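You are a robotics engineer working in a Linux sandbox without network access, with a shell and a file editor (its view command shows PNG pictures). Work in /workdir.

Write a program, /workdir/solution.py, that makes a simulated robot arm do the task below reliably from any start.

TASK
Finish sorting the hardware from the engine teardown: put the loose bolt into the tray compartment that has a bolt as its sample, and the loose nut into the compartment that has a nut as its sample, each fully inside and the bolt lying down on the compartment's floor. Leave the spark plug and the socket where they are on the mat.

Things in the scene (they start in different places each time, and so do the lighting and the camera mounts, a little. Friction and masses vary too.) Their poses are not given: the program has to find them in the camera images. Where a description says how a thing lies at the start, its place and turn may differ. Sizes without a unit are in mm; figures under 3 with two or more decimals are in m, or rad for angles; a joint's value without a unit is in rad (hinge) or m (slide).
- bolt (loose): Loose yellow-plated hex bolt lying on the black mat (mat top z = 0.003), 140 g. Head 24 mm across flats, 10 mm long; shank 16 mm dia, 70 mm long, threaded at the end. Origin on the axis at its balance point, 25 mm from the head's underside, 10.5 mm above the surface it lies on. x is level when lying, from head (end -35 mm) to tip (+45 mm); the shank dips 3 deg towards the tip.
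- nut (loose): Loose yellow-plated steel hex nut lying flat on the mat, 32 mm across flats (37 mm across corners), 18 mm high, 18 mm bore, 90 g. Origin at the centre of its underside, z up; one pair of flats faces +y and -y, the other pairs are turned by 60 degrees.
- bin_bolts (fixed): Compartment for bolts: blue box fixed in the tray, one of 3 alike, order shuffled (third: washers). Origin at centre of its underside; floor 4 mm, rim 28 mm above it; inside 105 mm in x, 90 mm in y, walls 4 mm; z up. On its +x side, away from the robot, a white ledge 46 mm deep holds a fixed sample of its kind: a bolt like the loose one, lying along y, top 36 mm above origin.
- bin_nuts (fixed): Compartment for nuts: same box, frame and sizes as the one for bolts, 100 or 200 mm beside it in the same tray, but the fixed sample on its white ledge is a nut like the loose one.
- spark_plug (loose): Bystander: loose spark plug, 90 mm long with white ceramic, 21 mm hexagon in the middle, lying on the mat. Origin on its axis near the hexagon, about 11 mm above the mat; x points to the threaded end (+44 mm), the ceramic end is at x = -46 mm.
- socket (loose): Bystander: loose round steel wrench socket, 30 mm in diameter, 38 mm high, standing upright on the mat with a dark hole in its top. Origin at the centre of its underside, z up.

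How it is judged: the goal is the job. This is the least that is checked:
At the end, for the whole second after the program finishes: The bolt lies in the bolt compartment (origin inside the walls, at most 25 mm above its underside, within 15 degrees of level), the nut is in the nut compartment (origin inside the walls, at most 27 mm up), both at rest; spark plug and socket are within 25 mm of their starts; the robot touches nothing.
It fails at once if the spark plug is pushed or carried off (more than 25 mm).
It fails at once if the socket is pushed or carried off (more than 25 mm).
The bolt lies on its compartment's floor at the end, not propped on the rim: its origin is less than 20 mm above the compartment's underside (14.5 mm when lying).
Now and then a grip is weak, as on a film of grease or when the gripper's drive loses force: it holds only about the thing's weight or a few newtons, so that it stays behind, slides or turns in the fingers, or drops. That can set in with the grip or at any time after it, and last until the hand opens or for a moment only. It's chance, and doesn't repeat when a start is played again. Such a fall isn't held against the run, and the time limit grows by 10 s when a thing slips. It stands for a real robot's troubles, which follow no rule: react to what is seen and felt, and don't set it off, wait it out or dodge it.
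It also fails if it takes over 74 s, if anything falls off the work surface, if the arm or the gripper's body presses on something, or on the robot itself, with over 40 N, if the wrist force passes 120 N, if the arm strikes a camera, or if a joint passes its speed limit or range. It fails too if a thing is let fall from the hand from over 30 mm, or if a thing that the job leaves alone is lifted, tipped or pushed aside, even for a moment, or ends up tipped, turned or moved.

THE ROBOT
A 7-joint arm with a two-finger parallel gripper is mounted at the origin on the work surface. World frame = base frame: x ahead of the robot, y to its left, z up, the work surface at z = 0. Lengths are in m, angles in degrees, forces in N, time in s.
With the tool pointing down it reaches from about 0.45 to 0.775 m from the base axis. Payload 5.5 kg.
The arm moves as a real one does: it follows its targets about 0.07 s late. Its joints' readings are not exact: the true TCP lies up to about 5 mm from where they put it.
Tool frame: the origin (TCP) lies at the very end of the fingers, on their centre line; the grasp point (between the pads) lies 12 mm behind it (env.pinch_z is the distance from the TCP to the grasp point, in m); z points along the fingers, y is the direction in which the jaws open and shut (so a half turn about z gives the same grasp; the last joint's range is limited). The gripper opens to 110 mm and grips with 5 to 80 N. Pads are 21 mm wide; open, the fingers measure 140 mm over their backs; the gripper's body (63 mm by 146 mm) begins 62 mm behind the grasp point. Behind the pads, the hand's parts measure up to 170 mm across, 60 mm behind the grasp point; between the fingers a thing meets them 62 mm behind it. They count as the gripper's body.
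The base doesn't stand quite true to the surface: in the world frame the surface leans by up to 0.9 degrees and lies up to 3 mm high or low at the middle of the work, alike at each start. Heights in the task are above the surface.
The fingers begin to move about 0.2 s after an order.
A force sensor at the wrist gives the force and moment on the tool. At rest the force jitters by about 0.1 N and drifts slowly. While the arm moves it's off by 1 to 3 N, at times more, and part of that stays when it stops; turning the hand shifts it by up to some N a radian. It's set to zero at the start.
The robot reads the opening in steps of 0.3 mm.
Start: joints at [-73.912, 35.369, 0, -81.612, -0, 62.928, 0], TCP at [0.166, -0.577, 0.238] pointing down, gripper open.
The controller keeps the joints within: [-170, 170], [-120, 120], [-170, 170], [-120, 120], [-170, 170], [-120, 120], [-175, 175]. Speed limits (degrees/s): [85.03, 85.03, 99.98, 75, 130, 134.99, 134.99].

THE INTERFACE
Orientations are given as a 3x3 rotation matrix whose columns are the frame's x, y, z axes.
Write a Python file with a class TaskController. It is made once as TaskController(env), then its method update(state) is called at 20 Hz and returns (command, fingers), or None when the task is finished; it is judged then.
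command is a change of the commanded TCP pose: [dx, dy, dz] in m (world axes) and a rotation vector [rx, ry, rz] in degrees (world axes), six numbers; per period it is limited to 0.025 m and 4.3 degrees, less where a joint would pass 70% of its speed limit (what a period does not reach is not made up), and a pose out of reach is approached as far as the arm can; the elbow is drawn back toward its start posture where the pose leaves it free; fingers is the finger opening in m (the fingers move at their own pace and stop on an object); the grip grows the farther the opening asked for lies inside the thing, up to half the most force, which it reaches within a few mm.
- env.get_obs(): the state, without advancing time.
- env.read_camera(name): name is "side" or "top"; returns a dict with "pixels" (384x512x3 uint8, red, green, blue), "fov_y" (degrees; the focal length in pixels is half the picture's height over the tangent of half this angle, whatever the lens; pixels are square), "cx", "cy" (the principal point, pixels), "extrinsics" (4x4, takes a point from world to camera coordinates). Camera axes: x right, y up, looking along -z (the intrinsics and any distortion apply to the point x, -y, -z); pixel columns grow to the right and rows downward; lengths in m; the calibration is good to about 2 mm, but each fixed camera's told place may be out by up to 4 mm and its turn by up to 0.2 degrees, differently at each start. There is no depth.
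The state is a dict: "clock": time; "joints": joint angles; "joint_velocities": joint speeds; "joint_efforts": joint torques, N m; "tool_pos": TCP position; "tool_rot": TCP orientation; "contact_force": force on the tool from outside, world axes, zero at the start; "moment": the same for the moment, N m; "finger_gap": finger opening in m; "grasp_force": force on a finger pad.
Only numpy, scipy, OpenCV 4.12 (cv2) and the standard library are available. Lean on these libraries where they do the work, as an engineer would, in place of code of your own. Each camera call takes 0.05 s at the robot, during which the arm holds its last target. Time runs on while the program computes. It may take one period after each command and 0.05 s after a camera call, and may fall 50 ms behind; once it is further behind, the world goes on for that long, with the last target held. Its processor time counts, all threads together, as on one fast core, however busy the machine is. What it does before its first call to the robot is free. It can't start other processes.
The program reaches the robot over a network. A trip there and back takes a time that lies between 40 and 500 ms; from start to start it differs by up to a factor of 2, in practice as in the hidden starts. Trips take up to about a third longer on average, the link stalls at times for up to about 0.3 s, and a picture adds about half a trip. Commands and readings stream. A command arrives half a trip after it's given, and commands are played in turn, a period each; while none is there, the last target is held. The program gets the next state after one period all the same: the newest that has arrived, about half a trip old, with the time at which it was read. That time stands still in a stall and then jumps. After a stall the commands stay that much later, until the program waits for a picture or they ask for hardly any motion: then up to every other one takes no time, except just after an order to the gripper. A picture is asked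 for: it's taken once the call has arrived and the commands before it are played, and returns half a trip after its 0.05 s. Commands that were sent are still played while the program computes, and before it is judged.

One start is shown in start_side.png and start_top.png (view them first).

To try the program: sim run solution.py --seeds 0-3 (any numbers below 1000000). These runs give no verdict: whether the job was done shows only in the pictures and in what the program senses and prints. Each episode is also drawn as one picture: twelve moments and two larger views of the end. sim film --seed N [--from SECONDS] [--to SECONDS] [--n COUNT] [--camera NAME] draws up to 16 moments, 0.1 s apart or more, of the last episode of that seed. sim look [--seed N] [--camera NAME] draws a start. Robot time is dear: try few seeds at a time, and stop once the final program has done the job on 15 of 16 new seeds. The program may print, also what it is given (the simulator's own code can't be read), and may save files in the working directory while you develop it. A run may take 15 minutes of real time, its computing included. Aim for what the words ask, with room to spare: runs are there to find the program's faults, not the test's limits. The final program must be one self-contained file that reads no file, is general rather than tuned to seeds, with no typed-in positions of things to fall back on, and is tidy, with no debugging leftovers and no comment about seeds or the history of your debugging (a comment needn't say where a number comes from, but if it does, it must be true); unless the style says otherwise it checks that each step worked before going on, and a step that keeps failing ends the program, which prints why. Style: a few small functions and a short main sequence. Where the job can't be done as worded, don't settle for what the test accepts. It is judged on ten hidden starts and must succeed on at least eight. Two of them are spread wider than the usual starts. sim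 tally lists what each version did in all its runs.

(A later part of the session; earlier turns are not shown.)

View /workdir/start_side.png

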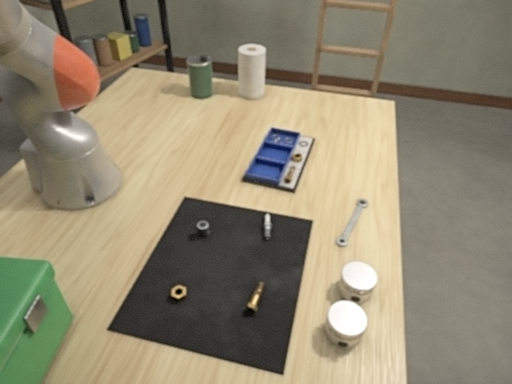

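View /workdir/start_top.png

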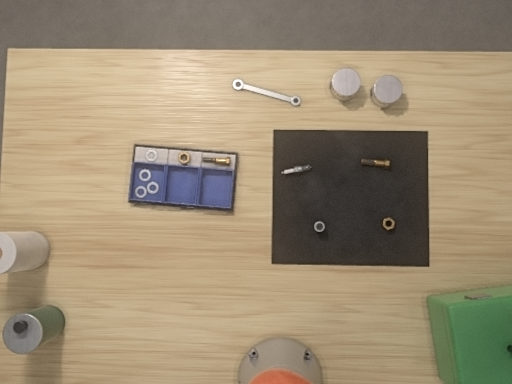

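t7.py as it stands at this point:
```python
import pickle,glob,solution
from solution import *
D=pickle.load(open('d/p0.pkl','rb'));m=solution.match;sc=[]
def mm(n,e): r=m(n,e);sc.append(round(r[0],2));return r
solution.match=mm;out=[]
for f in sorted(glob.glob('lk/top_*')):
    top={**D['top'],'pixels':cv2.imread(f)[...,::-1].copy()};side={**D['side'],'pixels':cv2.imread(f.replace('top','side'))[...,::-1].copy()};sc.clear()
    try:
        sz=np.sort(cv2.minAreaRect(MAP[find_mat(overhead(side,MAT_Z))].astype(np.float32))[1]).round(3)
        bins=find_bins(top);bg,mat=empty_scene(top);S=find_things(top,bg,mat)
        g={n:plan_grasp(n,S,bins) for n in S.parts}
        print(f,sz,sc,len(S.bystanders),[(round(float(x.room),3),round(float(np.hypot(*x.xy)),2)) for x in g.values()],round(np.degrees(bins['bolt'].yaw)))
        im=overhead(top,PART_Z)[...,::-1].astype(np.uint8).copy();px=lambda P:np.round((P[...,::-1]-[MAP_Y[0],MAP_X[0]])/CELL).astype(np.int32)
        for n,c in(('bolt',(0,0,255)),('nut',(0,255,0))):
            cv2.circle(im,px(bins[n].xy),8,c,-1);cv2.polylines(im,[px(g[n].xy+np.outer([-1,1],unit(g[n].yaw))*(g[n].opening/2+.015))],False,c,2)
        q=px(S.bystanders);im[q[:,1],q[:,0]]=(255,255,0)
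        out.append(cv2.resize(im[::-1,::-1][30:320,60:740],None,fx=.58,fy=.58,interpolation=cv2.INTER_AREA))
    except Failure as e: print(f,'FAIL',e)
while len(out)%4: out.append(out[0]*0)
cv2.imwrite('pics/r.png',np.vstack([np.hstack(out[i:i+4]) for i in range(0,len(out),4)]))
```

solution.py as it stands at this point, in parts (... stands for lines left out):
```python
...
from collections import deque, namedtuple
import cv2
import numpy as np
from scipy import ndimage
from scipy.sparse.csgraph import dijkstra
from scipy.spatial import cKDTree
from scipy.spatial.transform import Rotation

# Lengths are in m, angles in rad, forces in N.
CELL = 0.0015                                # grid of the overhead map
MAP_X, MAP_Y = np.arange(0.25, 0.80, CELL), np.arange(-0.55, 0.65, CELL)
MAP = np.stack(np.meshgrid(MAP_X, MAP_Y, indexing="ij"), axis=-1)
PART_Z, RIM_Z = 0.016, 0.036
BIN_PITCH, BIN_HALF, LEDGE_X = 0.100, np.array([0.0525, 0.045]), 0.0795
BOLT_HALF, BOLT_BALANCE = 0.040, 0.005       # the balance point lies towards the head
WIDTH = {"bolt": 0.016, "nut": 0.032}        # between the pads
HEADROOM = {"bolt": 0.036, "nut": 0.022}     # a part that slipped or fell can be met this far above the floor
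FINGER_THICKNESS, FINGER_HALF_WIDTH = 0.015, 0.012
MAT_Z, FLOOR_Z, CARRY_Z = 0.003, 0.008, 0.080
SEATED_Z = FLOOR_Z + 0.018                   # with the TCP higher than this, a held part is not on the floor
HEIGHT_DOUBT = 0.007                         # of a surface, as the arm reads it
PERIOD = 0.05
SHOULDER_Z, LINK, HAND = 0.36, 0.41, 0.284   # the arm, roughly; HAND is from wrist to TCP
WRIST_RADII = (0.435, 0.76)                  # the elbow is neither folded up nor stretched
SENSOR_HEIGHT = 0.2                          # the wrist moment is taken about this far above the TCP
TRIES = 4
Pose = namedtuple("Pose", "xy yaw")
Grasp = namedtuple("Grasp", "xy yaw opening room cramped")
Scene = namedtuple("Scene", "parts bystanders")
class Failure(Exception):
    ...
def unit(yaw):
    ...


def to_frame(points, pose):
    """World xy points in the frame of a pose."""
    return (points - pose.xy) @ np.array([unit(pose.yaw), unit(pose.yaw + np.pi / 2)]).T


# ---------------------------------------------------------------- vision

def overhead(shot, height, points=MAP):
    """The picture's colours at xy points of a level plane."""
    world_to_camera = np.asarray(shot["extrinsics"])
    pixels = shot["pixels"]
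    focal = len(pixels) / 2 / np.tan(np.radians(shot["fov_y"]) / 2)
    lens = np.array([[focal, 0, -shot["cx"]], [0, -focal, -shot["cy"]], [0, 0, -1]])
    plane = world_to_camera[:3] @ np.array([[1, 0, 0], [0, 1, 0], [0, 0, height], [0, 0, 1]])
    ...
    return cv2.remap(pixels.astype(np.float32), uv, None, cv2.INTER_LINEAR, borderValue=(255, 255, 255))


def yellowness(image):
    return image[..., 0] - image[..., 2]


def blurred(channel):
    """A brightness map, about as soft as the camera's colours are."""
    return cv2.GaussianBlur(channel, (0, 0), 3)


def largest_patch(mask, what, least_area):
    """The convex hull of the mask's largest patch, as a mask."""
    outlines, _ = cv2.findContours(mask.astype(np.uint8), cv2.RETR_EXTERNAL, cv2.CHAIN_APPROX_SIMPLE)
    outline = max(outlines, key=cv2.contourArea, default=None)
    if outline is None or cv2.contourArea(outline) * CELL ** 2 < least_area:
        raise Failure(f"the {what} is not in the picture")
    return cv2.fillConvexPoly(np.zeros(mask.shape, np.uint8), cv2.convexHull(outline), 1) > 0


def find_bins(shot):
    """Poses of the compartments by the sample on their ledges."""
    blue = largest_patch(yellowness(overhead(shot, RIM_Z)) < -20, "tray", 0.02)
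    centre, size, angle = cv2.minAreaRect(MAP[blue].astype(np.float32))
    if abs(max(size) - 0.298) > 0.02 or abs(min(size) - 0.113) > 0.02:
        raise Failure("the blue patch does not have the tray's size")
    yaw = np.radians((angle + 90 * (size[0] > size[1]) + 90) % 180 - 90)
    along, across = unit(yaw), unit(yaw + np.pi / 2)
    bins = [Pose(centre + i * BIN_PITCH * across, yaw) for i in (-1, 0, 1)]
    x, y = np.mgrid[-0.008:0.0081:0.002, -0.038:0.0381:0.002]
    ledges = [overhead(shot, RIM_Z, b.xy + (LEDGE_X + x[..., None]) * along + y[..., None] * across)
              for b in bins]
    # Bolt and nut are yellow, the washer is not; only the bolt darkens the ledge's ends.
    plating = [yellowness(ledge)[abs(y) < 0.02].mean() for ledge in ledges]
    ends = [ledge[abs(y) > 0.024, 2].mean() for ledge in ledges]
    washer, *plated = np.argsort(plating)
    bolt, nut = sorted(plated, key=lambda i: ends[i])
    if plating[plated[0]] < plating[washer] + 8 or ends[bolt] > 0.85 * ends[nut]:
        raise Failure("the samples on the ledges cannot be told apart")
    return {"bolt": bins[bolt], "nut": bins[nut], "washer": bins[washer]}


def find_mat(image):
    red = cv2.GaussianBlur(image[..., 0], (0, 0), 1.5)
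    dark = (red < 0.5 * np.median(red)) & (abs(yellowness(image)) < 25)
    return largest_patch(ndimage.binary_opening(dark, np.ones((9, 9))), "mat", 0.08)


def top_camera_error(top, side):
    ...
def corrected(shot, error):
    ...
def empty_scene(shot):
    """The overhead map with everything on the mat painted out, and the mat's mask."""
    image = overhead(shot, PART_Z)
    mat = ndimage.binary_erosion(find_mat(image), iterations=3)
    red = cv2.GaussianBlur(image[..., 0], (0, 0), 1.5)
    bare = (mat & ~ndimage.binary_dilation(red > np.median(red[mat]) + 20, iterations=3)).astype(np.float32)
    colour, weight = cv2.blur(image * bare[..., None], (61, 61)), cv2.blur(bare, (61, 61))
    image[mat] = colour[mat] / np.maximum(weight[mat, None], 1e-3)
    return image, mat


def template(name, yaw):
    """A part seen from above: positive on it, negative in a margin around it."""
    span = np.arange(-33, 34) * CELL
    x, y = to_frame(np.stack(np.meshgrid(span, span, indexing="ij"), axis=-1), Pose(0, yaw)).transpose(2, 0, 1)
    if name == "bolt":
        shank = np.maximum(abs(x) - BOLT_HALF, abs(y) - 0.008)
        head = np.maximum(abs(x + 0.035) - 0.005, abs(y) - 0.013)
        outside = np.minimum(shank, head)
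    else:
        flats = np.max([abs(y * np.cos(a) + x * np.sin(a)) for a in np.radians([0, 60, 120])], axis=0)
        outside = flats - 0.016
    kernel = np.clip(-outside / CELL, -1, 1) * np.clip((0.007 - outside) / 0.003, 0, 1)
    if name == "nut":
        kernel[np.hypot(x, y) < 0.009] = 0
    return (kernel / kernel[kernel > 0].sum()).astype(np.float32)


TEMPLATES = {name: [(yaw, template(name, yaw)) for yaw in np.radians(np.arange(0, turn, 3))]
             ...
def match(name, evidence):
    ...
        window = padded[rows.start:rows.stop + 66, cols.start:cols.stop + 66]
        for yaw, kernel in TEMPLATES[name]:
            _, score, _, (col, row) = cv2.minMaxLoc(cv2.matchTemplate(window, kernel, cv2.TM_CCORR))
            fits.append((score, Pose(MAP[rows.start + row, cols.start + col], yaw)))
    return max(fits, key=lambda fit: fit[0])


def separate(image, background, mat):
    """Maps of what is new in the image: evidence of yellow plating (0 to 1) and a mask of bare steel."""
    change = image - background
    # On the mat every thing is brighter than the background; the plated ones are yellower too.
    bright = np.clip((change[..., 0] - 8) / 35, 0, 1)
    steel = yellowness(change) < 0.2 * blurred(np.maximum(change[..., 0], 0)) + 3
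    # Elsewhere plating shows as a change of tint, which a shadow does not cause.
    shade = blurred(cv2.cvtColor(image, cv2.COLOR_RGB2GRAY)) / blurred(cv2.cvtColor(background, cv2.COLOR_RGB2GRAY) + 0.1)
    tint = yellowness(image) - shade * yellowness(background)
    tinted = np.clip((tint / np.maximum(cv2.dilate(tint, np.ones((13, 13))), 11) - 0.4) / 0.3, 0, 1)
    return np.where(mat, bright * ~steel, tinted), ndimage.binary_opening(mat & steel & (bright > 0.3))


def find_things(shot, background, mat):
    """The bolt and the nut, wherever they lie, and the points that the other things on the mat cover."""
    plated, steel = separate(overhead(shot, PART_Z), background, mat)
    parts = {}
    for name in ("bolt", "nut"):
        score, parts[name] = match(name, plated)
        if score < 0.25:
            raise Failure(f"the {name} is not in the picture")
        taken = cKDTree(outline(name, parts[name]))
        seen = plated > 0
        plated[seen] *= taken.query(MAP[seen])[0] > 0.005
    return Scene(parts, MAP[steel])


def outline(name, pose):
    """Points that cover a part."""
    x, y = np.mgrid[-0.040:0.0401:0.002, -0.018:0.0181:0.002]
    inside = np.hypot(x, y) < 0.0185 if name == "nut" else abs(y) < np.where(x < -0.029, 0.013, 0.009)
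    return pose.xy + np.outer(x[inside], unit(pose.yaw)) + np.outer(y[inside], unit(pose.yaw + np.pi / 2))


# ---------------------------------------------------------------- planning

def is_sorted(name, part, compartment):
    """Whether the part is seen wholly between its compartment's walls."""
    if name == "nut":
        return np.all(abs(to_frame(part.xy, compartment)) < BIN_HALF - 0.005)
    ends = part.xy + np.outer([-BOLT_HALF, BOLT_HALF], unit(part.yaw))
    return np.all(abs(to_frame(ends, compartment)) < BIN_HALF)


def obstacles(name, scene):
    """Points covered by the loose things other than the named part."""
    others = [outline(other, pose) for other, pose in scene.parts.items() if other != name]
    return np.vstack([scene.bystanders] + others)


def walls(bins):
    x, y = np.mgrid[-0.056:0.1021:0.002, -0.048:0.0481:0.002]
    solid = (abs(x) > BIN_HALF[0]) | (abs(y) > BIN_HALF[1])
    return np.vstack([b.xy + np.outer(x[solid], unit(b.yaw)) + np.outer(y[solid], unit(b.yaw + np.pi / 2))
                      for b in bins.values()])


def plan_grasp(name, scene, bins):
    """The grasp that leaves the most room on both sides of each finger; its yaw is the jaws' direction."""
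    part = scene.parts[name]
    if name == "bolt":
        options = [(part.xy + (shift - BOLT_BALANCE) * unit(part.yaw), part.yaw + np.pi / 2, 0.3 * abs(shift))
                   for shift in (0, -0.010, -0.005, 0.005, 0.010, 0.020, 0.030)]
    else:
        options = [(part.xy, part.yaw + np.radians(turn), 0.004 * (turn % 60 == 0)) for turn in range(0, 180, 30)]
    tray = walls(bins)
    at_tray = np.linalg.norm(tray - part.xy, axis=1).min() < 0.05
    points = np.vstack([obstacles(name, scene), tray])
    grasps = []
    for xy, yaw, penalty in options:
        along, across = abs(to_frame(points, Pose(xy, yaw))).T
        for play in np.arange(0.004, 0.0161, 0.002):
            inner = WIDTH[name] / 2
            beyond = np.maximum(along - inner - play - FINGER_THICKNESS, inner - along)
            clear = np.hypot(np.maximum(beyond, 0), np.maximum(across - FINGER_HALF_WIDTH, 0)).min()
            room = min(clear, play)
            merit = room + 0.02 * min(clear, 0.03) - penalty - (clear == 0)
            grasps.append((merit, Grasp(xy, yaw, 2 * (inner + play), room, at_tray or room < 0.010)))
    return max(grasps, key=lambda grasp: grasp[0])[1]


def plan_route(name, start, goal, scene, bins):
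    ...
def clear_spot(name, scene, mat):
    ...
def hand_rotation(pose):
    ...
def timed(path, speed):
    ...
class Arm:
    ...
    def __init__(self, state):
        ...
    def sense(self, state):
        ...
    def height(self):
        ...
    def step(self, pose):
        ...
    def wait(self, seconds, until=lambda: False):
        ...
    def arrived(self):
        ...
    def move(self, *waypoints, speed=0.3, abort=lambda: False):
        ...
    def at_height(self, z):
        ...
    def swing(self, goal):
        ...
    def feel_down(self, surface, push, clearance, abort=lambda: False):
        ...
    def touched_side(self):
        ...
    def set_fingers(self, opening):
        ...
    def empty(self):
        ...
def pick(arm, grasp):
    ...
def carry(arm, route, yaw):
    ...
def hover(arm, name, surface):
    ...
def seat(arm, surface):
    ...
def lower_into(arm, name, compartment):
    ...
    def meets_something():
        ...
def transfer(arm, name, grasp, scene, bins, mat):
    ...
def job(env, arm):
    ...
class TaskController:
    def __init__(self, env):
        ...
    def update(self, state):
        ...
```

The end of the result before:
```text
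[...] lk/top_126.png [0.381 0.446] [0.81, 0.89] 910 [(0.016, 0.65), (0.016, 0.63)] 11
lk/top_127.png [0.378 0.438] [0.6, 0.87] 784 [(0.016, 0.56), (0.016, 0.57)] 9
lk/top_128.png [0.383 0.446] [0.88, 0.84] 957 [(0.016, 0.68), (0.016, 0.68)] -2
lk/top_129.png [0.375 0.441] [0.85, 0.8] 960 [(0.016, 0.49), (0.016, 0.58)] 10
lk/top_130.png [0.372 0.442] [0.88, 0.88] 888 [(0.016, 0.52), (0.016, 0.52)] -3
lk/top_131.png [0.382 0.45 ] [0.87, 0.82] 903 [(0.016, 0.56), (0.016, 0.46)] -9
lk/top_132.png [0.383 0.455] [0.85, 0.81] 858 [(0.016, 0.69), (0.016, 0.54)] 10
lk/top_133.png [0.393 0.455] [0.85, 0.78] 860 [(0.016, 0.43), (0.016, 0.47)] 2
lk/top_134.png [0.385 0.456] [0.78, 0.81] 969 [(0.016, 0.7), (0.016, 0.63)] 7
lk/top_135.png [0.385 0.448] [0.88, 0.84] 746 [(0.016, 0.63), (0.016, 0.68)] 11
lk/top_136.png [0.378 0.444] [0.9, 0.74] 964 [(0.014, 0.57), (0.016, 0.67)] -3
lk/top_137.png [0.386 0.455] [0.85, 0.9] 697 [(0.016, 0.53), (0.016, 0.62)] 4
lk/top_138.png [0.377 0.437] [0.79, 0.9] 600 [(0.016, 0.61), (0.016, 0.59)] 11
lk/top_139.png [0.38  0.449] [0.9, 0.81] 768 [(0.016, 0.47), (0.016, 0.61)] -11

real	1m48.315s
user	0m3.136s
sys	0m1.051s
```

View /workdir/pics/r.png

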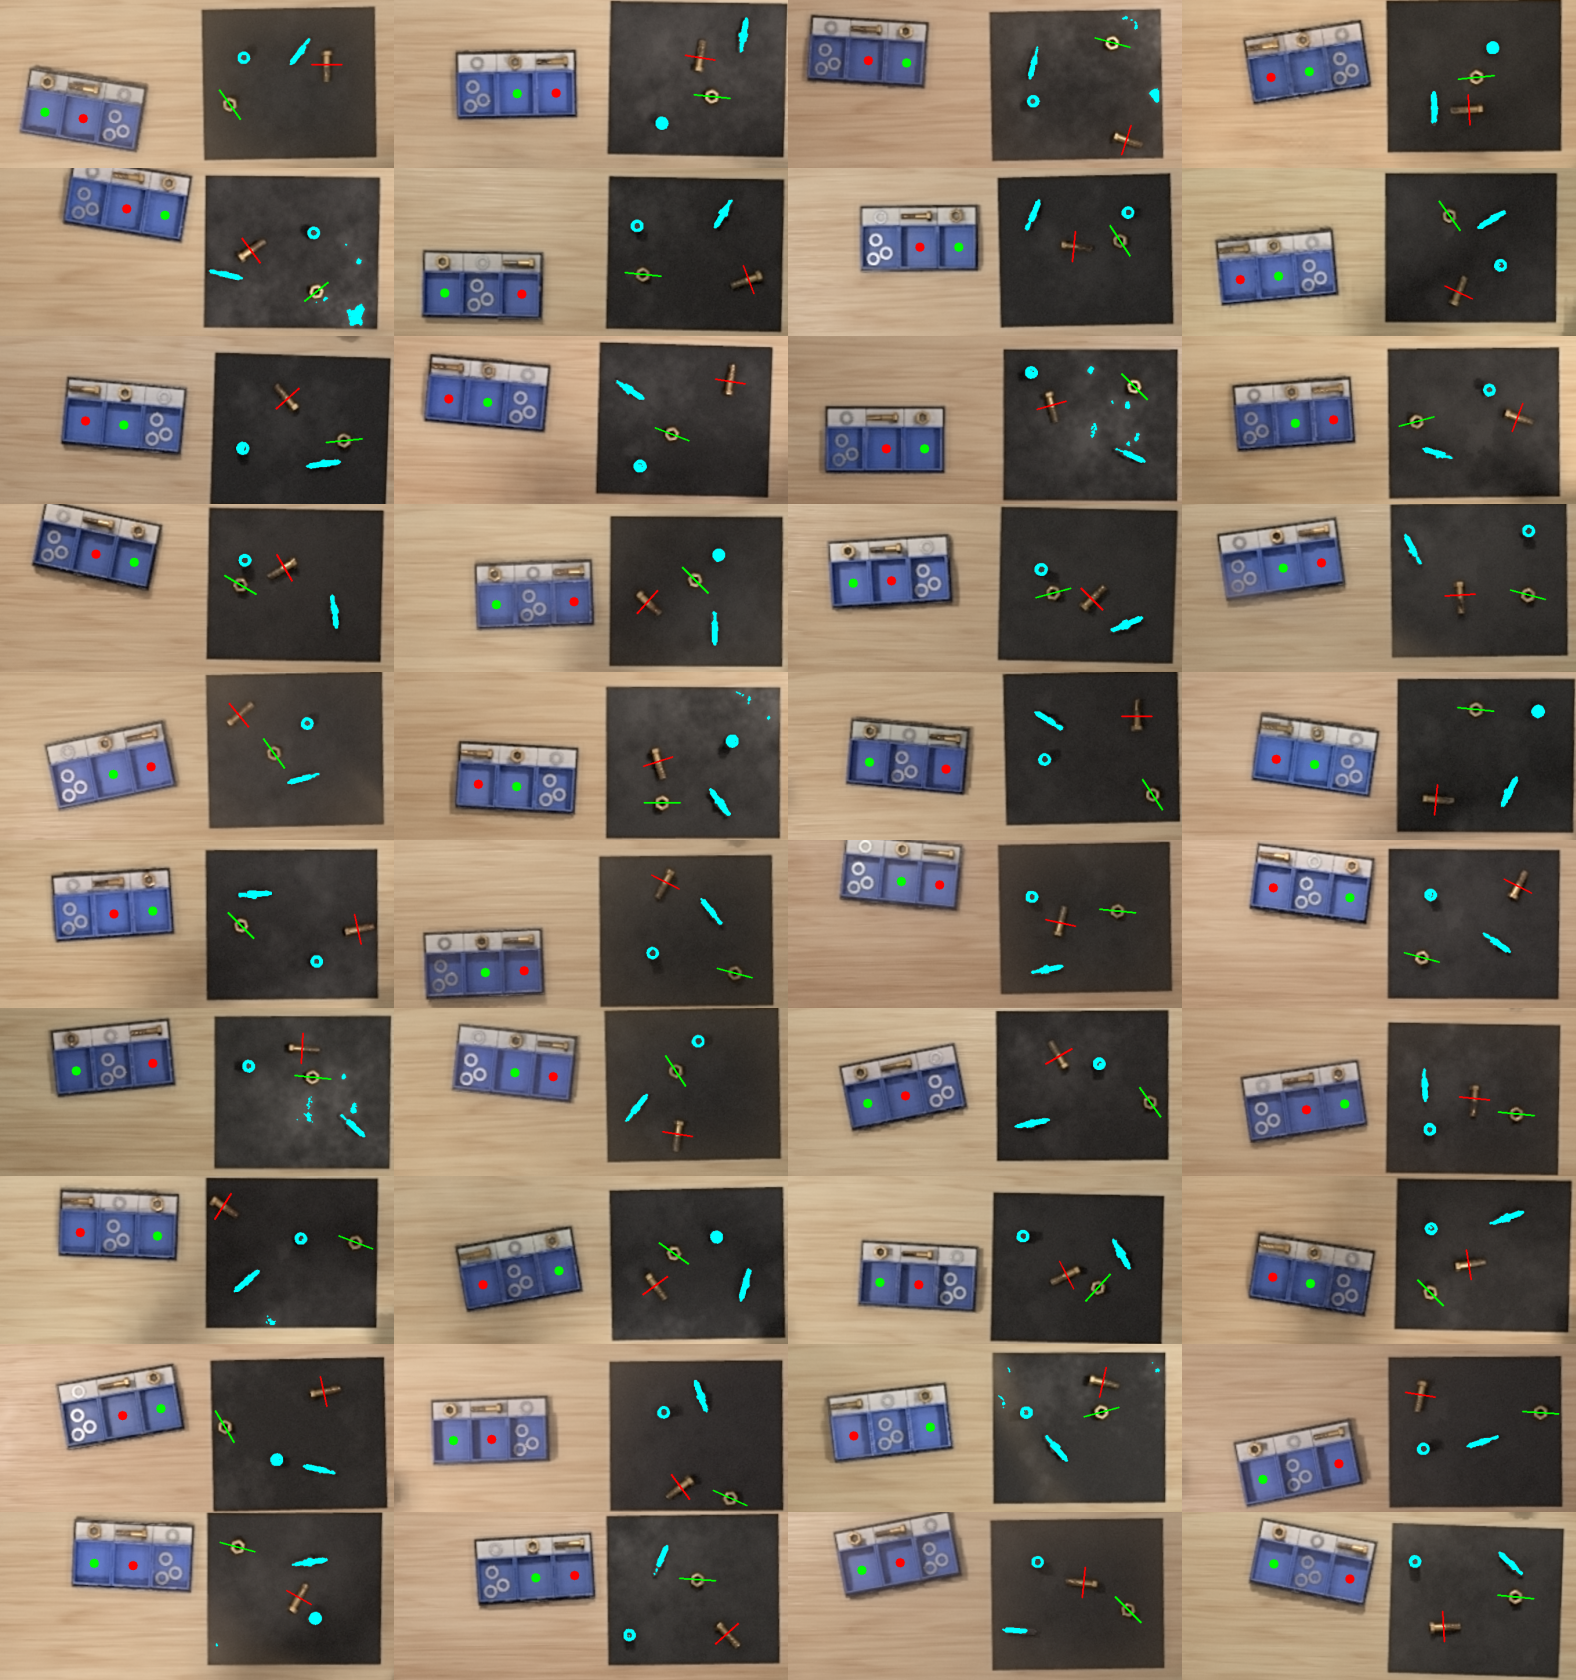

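```bash
cd /workdir; cat > t8.py <<'E'
import pickle,glob,solution,sys
from solution import *
D=pickle.load(open('d/p0.pkl','rb'));out=[]
for i in (104,106,110,124,127,137,138,115):
    top={**D['top'],'pixels':cv2.imread(f'lk/top_{i}.png')[...,::-1].copy()}
    bg,mat=empty_scene(top);S=find_things(top,bg,mat);im=overhead(top,PART_Z);pl,st=separate(im,bg,mat)
    e=cv2.cvtColor((pl*200).astype(np.uint8),cv2.COLOR_GRAY2BGR);px=lambda P:np.round((P[...,::-1]-[MAP_Y[0],MAP_X[0]])/CELL).astype(np.int32)
    q=px(S.bystanders);e[q[:,1],q[:,0]]=(255,255,0)
    a=np.clip(im[...,::-1]*1.8,0,255).astype(np.uint8).copy()
    for n,p in S.parts.items(): cv2.polylines(e,[cv2.convexHull(px(outline(n,p)))],True,(0,0,255))
    out.append(cv2.resize(np.hstack([x[::-1,::-1][30:330,400:740] for x in (a,e)]),None,fx=1.35,fy=1.35))
cv2.imwrite('pics/r.png',np.vstack([np.hstack(out[i:i+2]) for i in range(0,len(out),2)]))
E
python3 t8.py
```

View /workdir/pics/r.png

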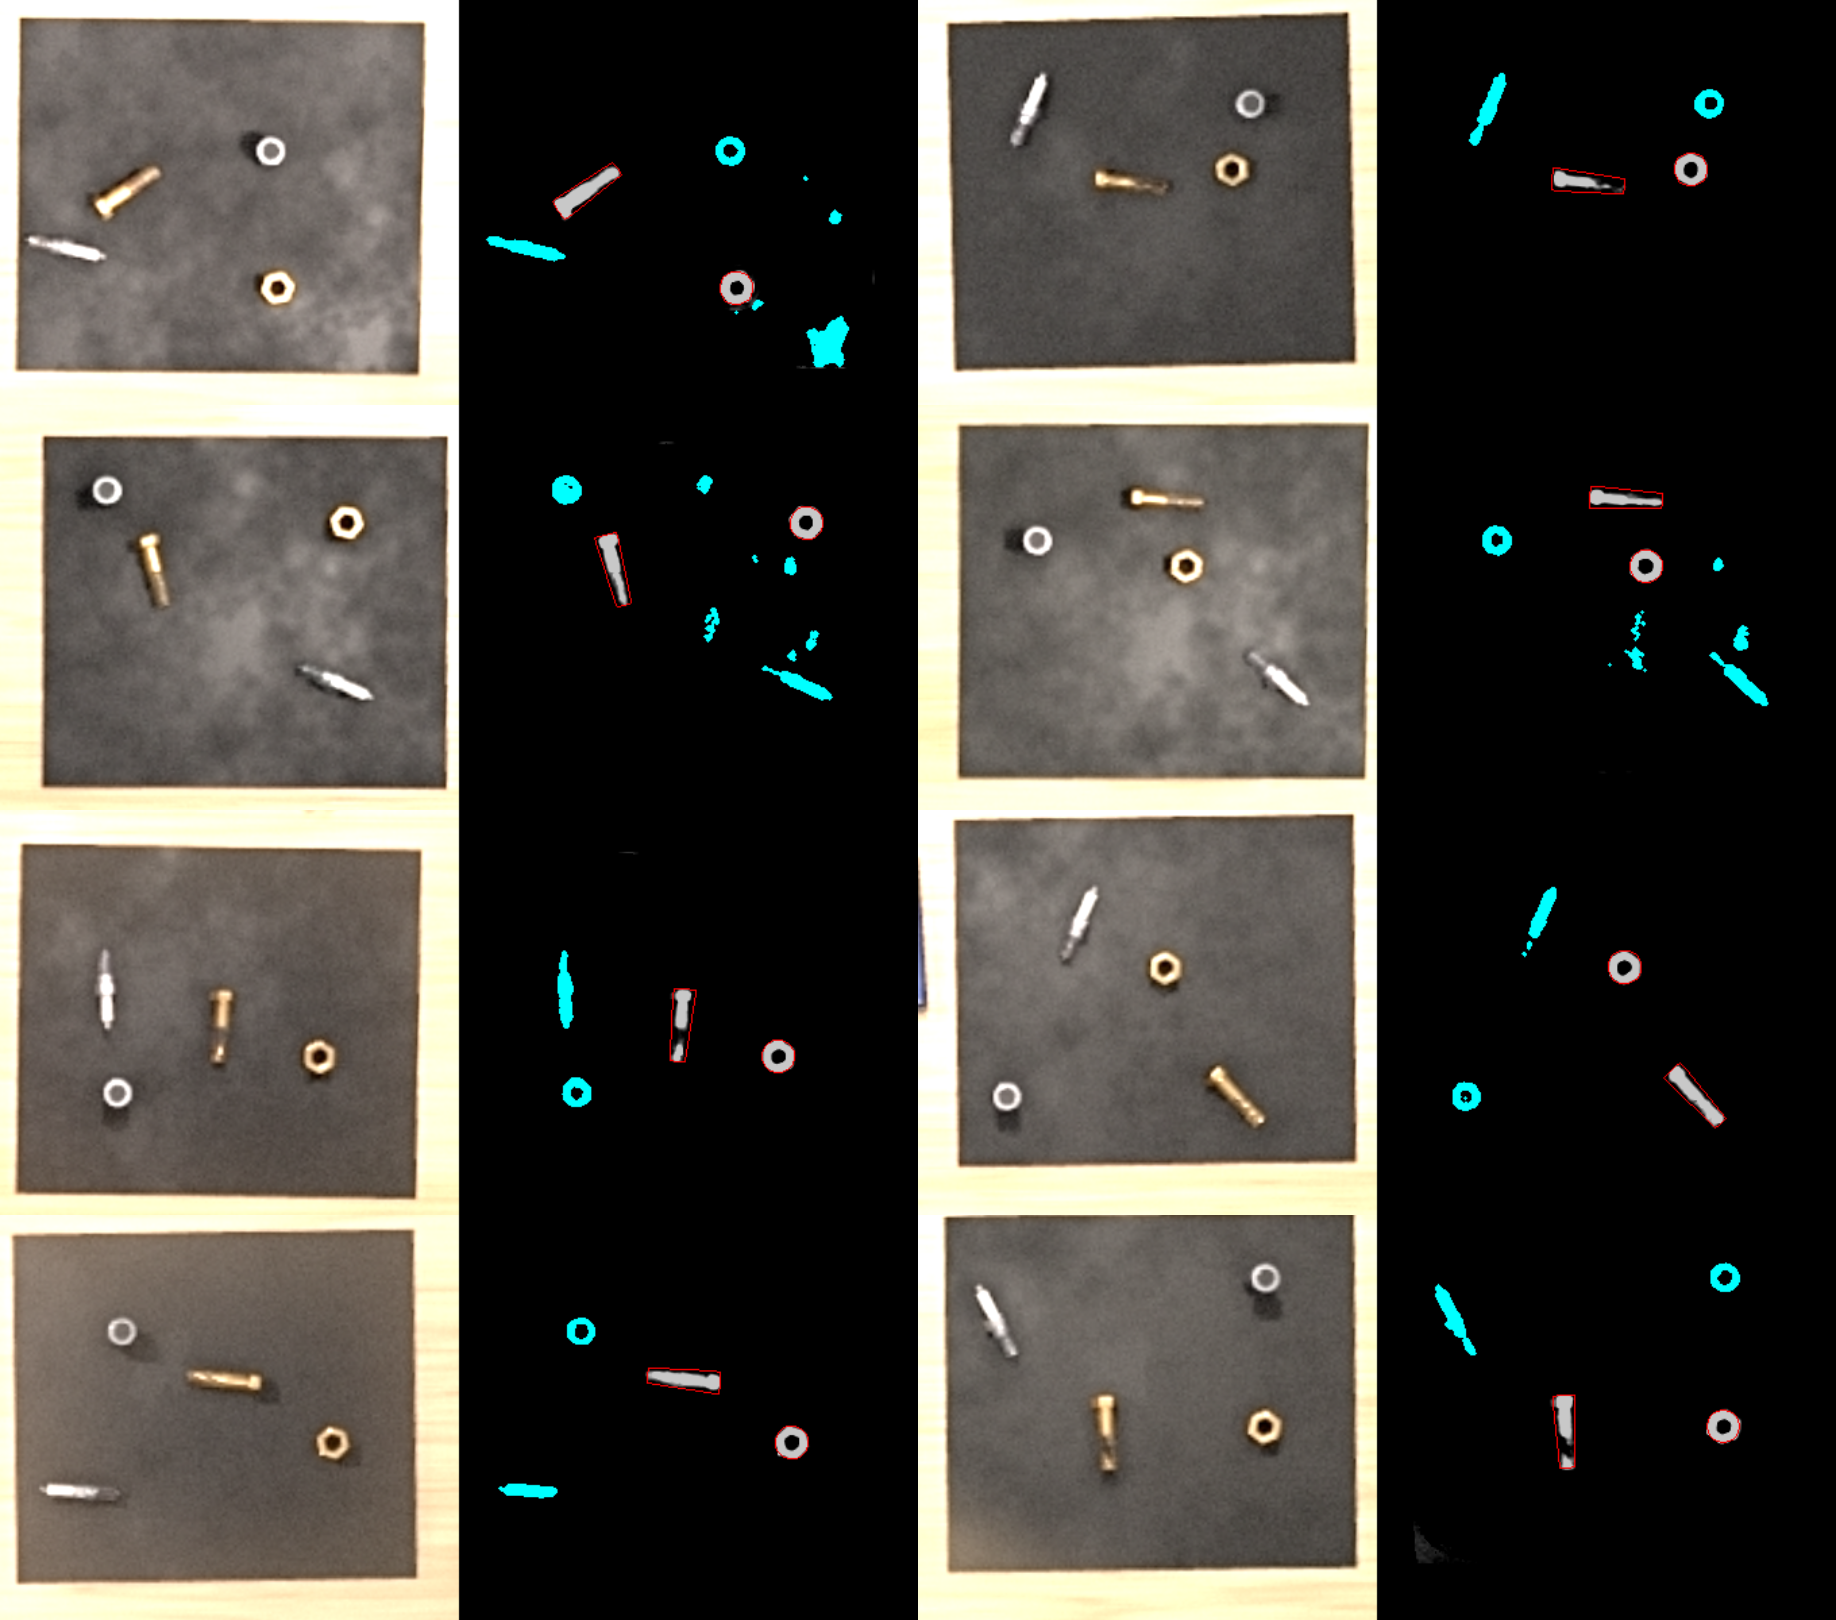

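```bash
cd /workdir; python3 - <<'E'
s=open('solution.py').read()
def rep(a,b):
    global s
    assert s.count(a)==1,a
    s=s.replace(a,b)
def between(a,b,new):
    global s
    i=s.index(a);j=s.index(b,i) if b else len(s)
    s=s[:i]+new+s[j:]
between("    red = cv2.GaussianBlur(image[..., 0], (0, 0), 1.5)\n    bare","def template",'''    red, bare = cv2.GaussianBlur(image[..., 0], (0, 0), 1.5), mat
    for _ in range(3):
        weight = bare.astype(np.float32)
        colour = cv2.blur(image * weight[..., None], (51, 51)) / (cv2.blur(weight, (51, 51))[..., None] + 1e-4)
        bare = mat & ~ndimage.binary_dilation(red > colour[..., 0] + 20, iterations=3)
    return np.where(mat[..., None], colour, image), mat


''')
between("def separate","# ---------------------------------------------------------------- planning",'''def separate(image, background, mat):
    """Maps of what is new in the image: evidence of yellow plating (0 to 1), and the brightness of bare steel."""
    change = image - background
    # Plating changes the tint of any ground, which a shadow does not; but colours are blurred.
    tint = yellowness(image) - yellowness(background) * soft_grey(image) / soft_grey(background)
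    tinted = np.clip((tint / np.maximum(cv2.dilate(tint, np.ones((13, 13))), 11) - 0.4) / 0.3, 0, 1)
    # On the mat, brightness gives a sharp outline.
    bright = np.clip((change[..., 0] - 8) / 35, 0, 1)
    steel = yellowness(change) < 0.2 * cv2.GaussianBlur(np.maximum(change[..., 0], 0), (0, 0), 3) + 3
    plated = np.where(mat, np.maximum(bright, 0.6 * tinted) * ~steel, tinted)
    return plated, cv2.blur(change[..., 0], (3, 3)) * (mat & steel)


def find_bystanders(steel, camera):
    """Points covered by the spark plug and the socket, the two brightest steel patches on the mat."""
    patches, count = ndimage.label(ndimage.binary_closing(steel > 18, iterations=2))
    if count < 2:
        raise Failure("the spark plug and the socket are not both in the picture")
    weights = ndimage.sum_labels(np.maximum(steel - 25, 0), patches, range(1, count + 1))
    covered = []
    for patch in np.argsort(weights)[-2:] + 1:
        centre, size, angle = cv2.minAreaRect(MAP[patches == patch].astype(np.float32))
        if max(size) > 0.042:
            # Either end of the plug may be too dark to see.
            half = max(0.090 - max(size) / 2, max(size) / 2)
            x, y = np.mgrid[-half:half + 0.001:0.002, -0.010:0.0101:0.002].reshape(2, -1)
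            covered.append(to_world(x, y, Pose(centre, np.radians(angle + 90 * (size[0] < size[1])))))
        else:
            # What is seen of the socket is its top, above the map's plane.
            centre = centre + (camera[:2] - centre) * (SOCKET_Z - PART_Z) / (camera[2] - PART_Z)
            covered.append(centre + 0.015 * unit(np.linspace(0, 2 * np.pi, 48)).T)
    return np.vstack(covered)


def outline(name, pose):
    """Points covered by a part."""
    x, y = np.mgrid[-0.040:0.0401:0.002, -0.018:0.0181:0.002]
    inside = np.hypot(x, y) < 0.0185 if name == "nut" else abs(y) < np.where(x < -0.029, 0.013, 0.009)
    return to_world(x[inside], y[inside], pose)


def find_things(shot, background, mat):
    """The bolt and the nut, wherever they lie, and the bystanders."""
    plated, steel = separate(overhead(shot, PART_Z), background, mat)
    parts = {}
    for name in ("bolt", "nut"):
        score, parts[name] = match(name, plated)
        if score < 0.25:
            raise Failure(f"the {name} is not in the picture")
        near = cKDTree(outline(name, parts[name])).query(MAP, distance_upper_bound=0.005)[0] < np.inf
        plated[near] = steel[near] = 0
    return Scene(parts, find_bystanders(steel, np.linalg.inv(shot["extrinsics"])[:3, 3]))


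''')
rep("        near = cKDTree(outline(name, parts[name])).query(MAP, distance_upper_bound=0.005)[0] < np.inf\n        plated[near] = steel[near] = 0\n",
"        seen = plated > 0\n        plated[seen] *= cKDTree(outline(name, parts[name])).query(MAP[seen])[0] > 0.005\n")
between("def blurred","def largest_patch",'''def soft_grey(image):
    """Brightness, about as blurred as the camera's colours are."""
    return cv2.GaussianBlur(cv2.cvtColor(image, cv2.COLOR_RGB2GRAY), (0, 0), 3) + 0.1


''')
rep("PART_Z, RIM_Z = 0.016, 0.036","PART_Z, RIM_Z, SOCKET_Z = 0.016, 0.036, 0.041")
rep('''

# ---------------------------------------------------------------- vision''','''

def to_world(x, y, pose):
    """World xy points from coordinates in the frame of a pose."""
    return pose.xy + x[..., None] * unit(pose.yaw) + y[..., None] * unit(pose.yaw + np.pi / 2)


# ---------------------------------------------------------------- vision''')
between("    along, across = unit(yaw), unit","    # Bolt and nut are",'''    bins = [Pose(centre + i * BIN_PITCH * unit(yaw + np.pi / 2), yaw) for i in (-1, 0, 1)]
    x, y = np.mgrid[-0.008:0.0081:0.002, -0.038:0.0381:0.002]
    ledges = [overhead(shot, RIM_Z, to_world(LEDGE_X + x, y, compartment)) for compartment in bins]
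''')
between("    return np.vstack([b.xy + np.outer","\n\ndef plan_grasp","    return np.vstack([to_world(x[solid], y[solid], compartment) for compartment in bins.values()])\n")
open('solution.py','w').write(s)
E
python3 t8.py; cp pics/r.png pics/r0.png; python3 t7.py | awk '{print $1,$4,$5,$6,$7,$8,$9,$10}' | paste - - 
```

View /workdir/pics/r0.png

View /workdir/pics/r.png

```text
lk/top_100.png [0.85, 0.68] 576 [(0.016, 0.65), (0.016, 0.49)]	lk/top_101.png [0.82, 0.7] 565 [(0.016, 0.65), (0.016, 0.57)]
lk/top_102.png [0.76, 0.71] 576 [(0.016, 0.5), (0.016, 0.7)]	lk/top_103.png [0.86, 0.64] 565 [(0.016, 0.5), (0.016, 0.59)]
lk/top_104.png [0.88, 0.69] 554 [(0.016, 0.55), (0.016, 0.51)]	lk/top_105.png [0.85, 0.72] 576 [(0.016, 0.59), (0.016, 0.49)]
lk/top_106.png [0.66, 0.8] 576 [(0.016, 0.58), (0.016, 0.64)]	lk/top_107.png [0.88, 0.8] 587 [(0.016, 0.46), (0.016, 0.64)]
lk/top_108.png [0.85, 0.73] 554 [(0.016, 0.62), (0.016, 0.59)]	lk/top_109.png [0.87, 0.74] 576 [(0.016, 0.71), (0.016, 0.52)]
lk/top_110.png [0.8, 0.73] 587 [(0.016, 0.59), (0.016, 0.71)]	lk/top_111.png [0.79, 0.78] 609 [(0.016, 0.62), (0.016, 0.54)]
lk/top_112.png [0.82, 0.71] 565 [(0.016, 0.62), (0.016, 0.55)]	lk/top_113.png [0.84, 0.72] 565 [(0.016, 0.51), (0.016, 0.6)]
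lk/top_114.png [0.85, 0.69] 565 [(0.016, 0.56), (0.016, 0.54)]	lk/top_115.png [0.69, 0.69] 565 [(0.016, 0.54), (0.016, 0.62)]
lk/top_116.png [0.79, 0.73] 576 [(0.016, 0.65), (0.016, 0.56)]	lk/top_117.png ] [0.88, 0.75] 576 [(0.016, 0.54), (0.016,
lk/top_118.png [0.79, 0.74] 587 [(0.016, 0.72), (0.016, 0.58)]	lk/top_119.png [0.86, 0.7] 565 [(0.016, 0.44), (0.016, 0.69)]
lk/top_120.png [0.86, 0.73] 576 [(0.016, 0.64), (0.016, 0.54)]	lk/top_121.png [0.75, 0.75] 576 [(0.016, 0.66), (0.016, 0.52)]
lk/top_122.png [0.81, 0.77] 587 [(0.016, 0.56), (0.016, 0.64)]	lk/top_123.png [0.88, 0.74] 576 [(0.016, 0.71), (0.016, 0.45)]
lk/top_124.png [0.72, 0.77] 587 [(0.016, 0.69), (0.016, 0.63)]	lk/top_125.png [0.78, 0.76] 554 [(0.016, 0.46), (0.016, 0.62)]
lk/top_126.png [0.81, 0.8] 565 [(0.016, 0.65), (0.016, 0.63)]	lk/top_127.png [0.63, 0.78] 576 [(0.016, 0.55), (0.016, 0.57)]
lk/top_128.png [0.86, 0.72] 576 [(0.016, 0.68), (0.016, 0.68)]	lk/top_129.png [0.85, 0.71] 565 [(0.016, 0.49), (0.016, 0.58)]
lk/top_130.png [0.87, 0.79] 554 [(0.016, 0.52), (0.016, 0.52)]	lk/top_131.png ] [0.86, 0.73] 576 [(0.016, 0.56), (0.016,
lk/top_132.png [0.85, 0.74] 576 [(0.016, 0.69), (0.016, 0.54)]	lk/top_133.png [0.85, 0.7] 565 [(0.016, 0.43), (0.016, 0.47)]
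lk/top_134.png [0.81, 0.74] 576 [(0.016, 0.7), (0.016, 0.63)]	lk/top_135.png [0.86, 0.71] 576 [(0.016, 0.63), (0.016, 0.68)]
lk/top_136.png [0.89, 0.65] 565 [(0.015, 0.58), (0.016, 0.67)]	lk/top_137.png [0.85, 0.79] 587 [(0.016, 0.53), (0.016, 0.62)]
lk/top_138.png [0.8, 0.75] 697 [(0.016, 0.61), (0.016, 0.59)]	lk/top_139.png [0.88, 0.77] 587 [(0.016, 0.47), (0.016, 0.61)]
```

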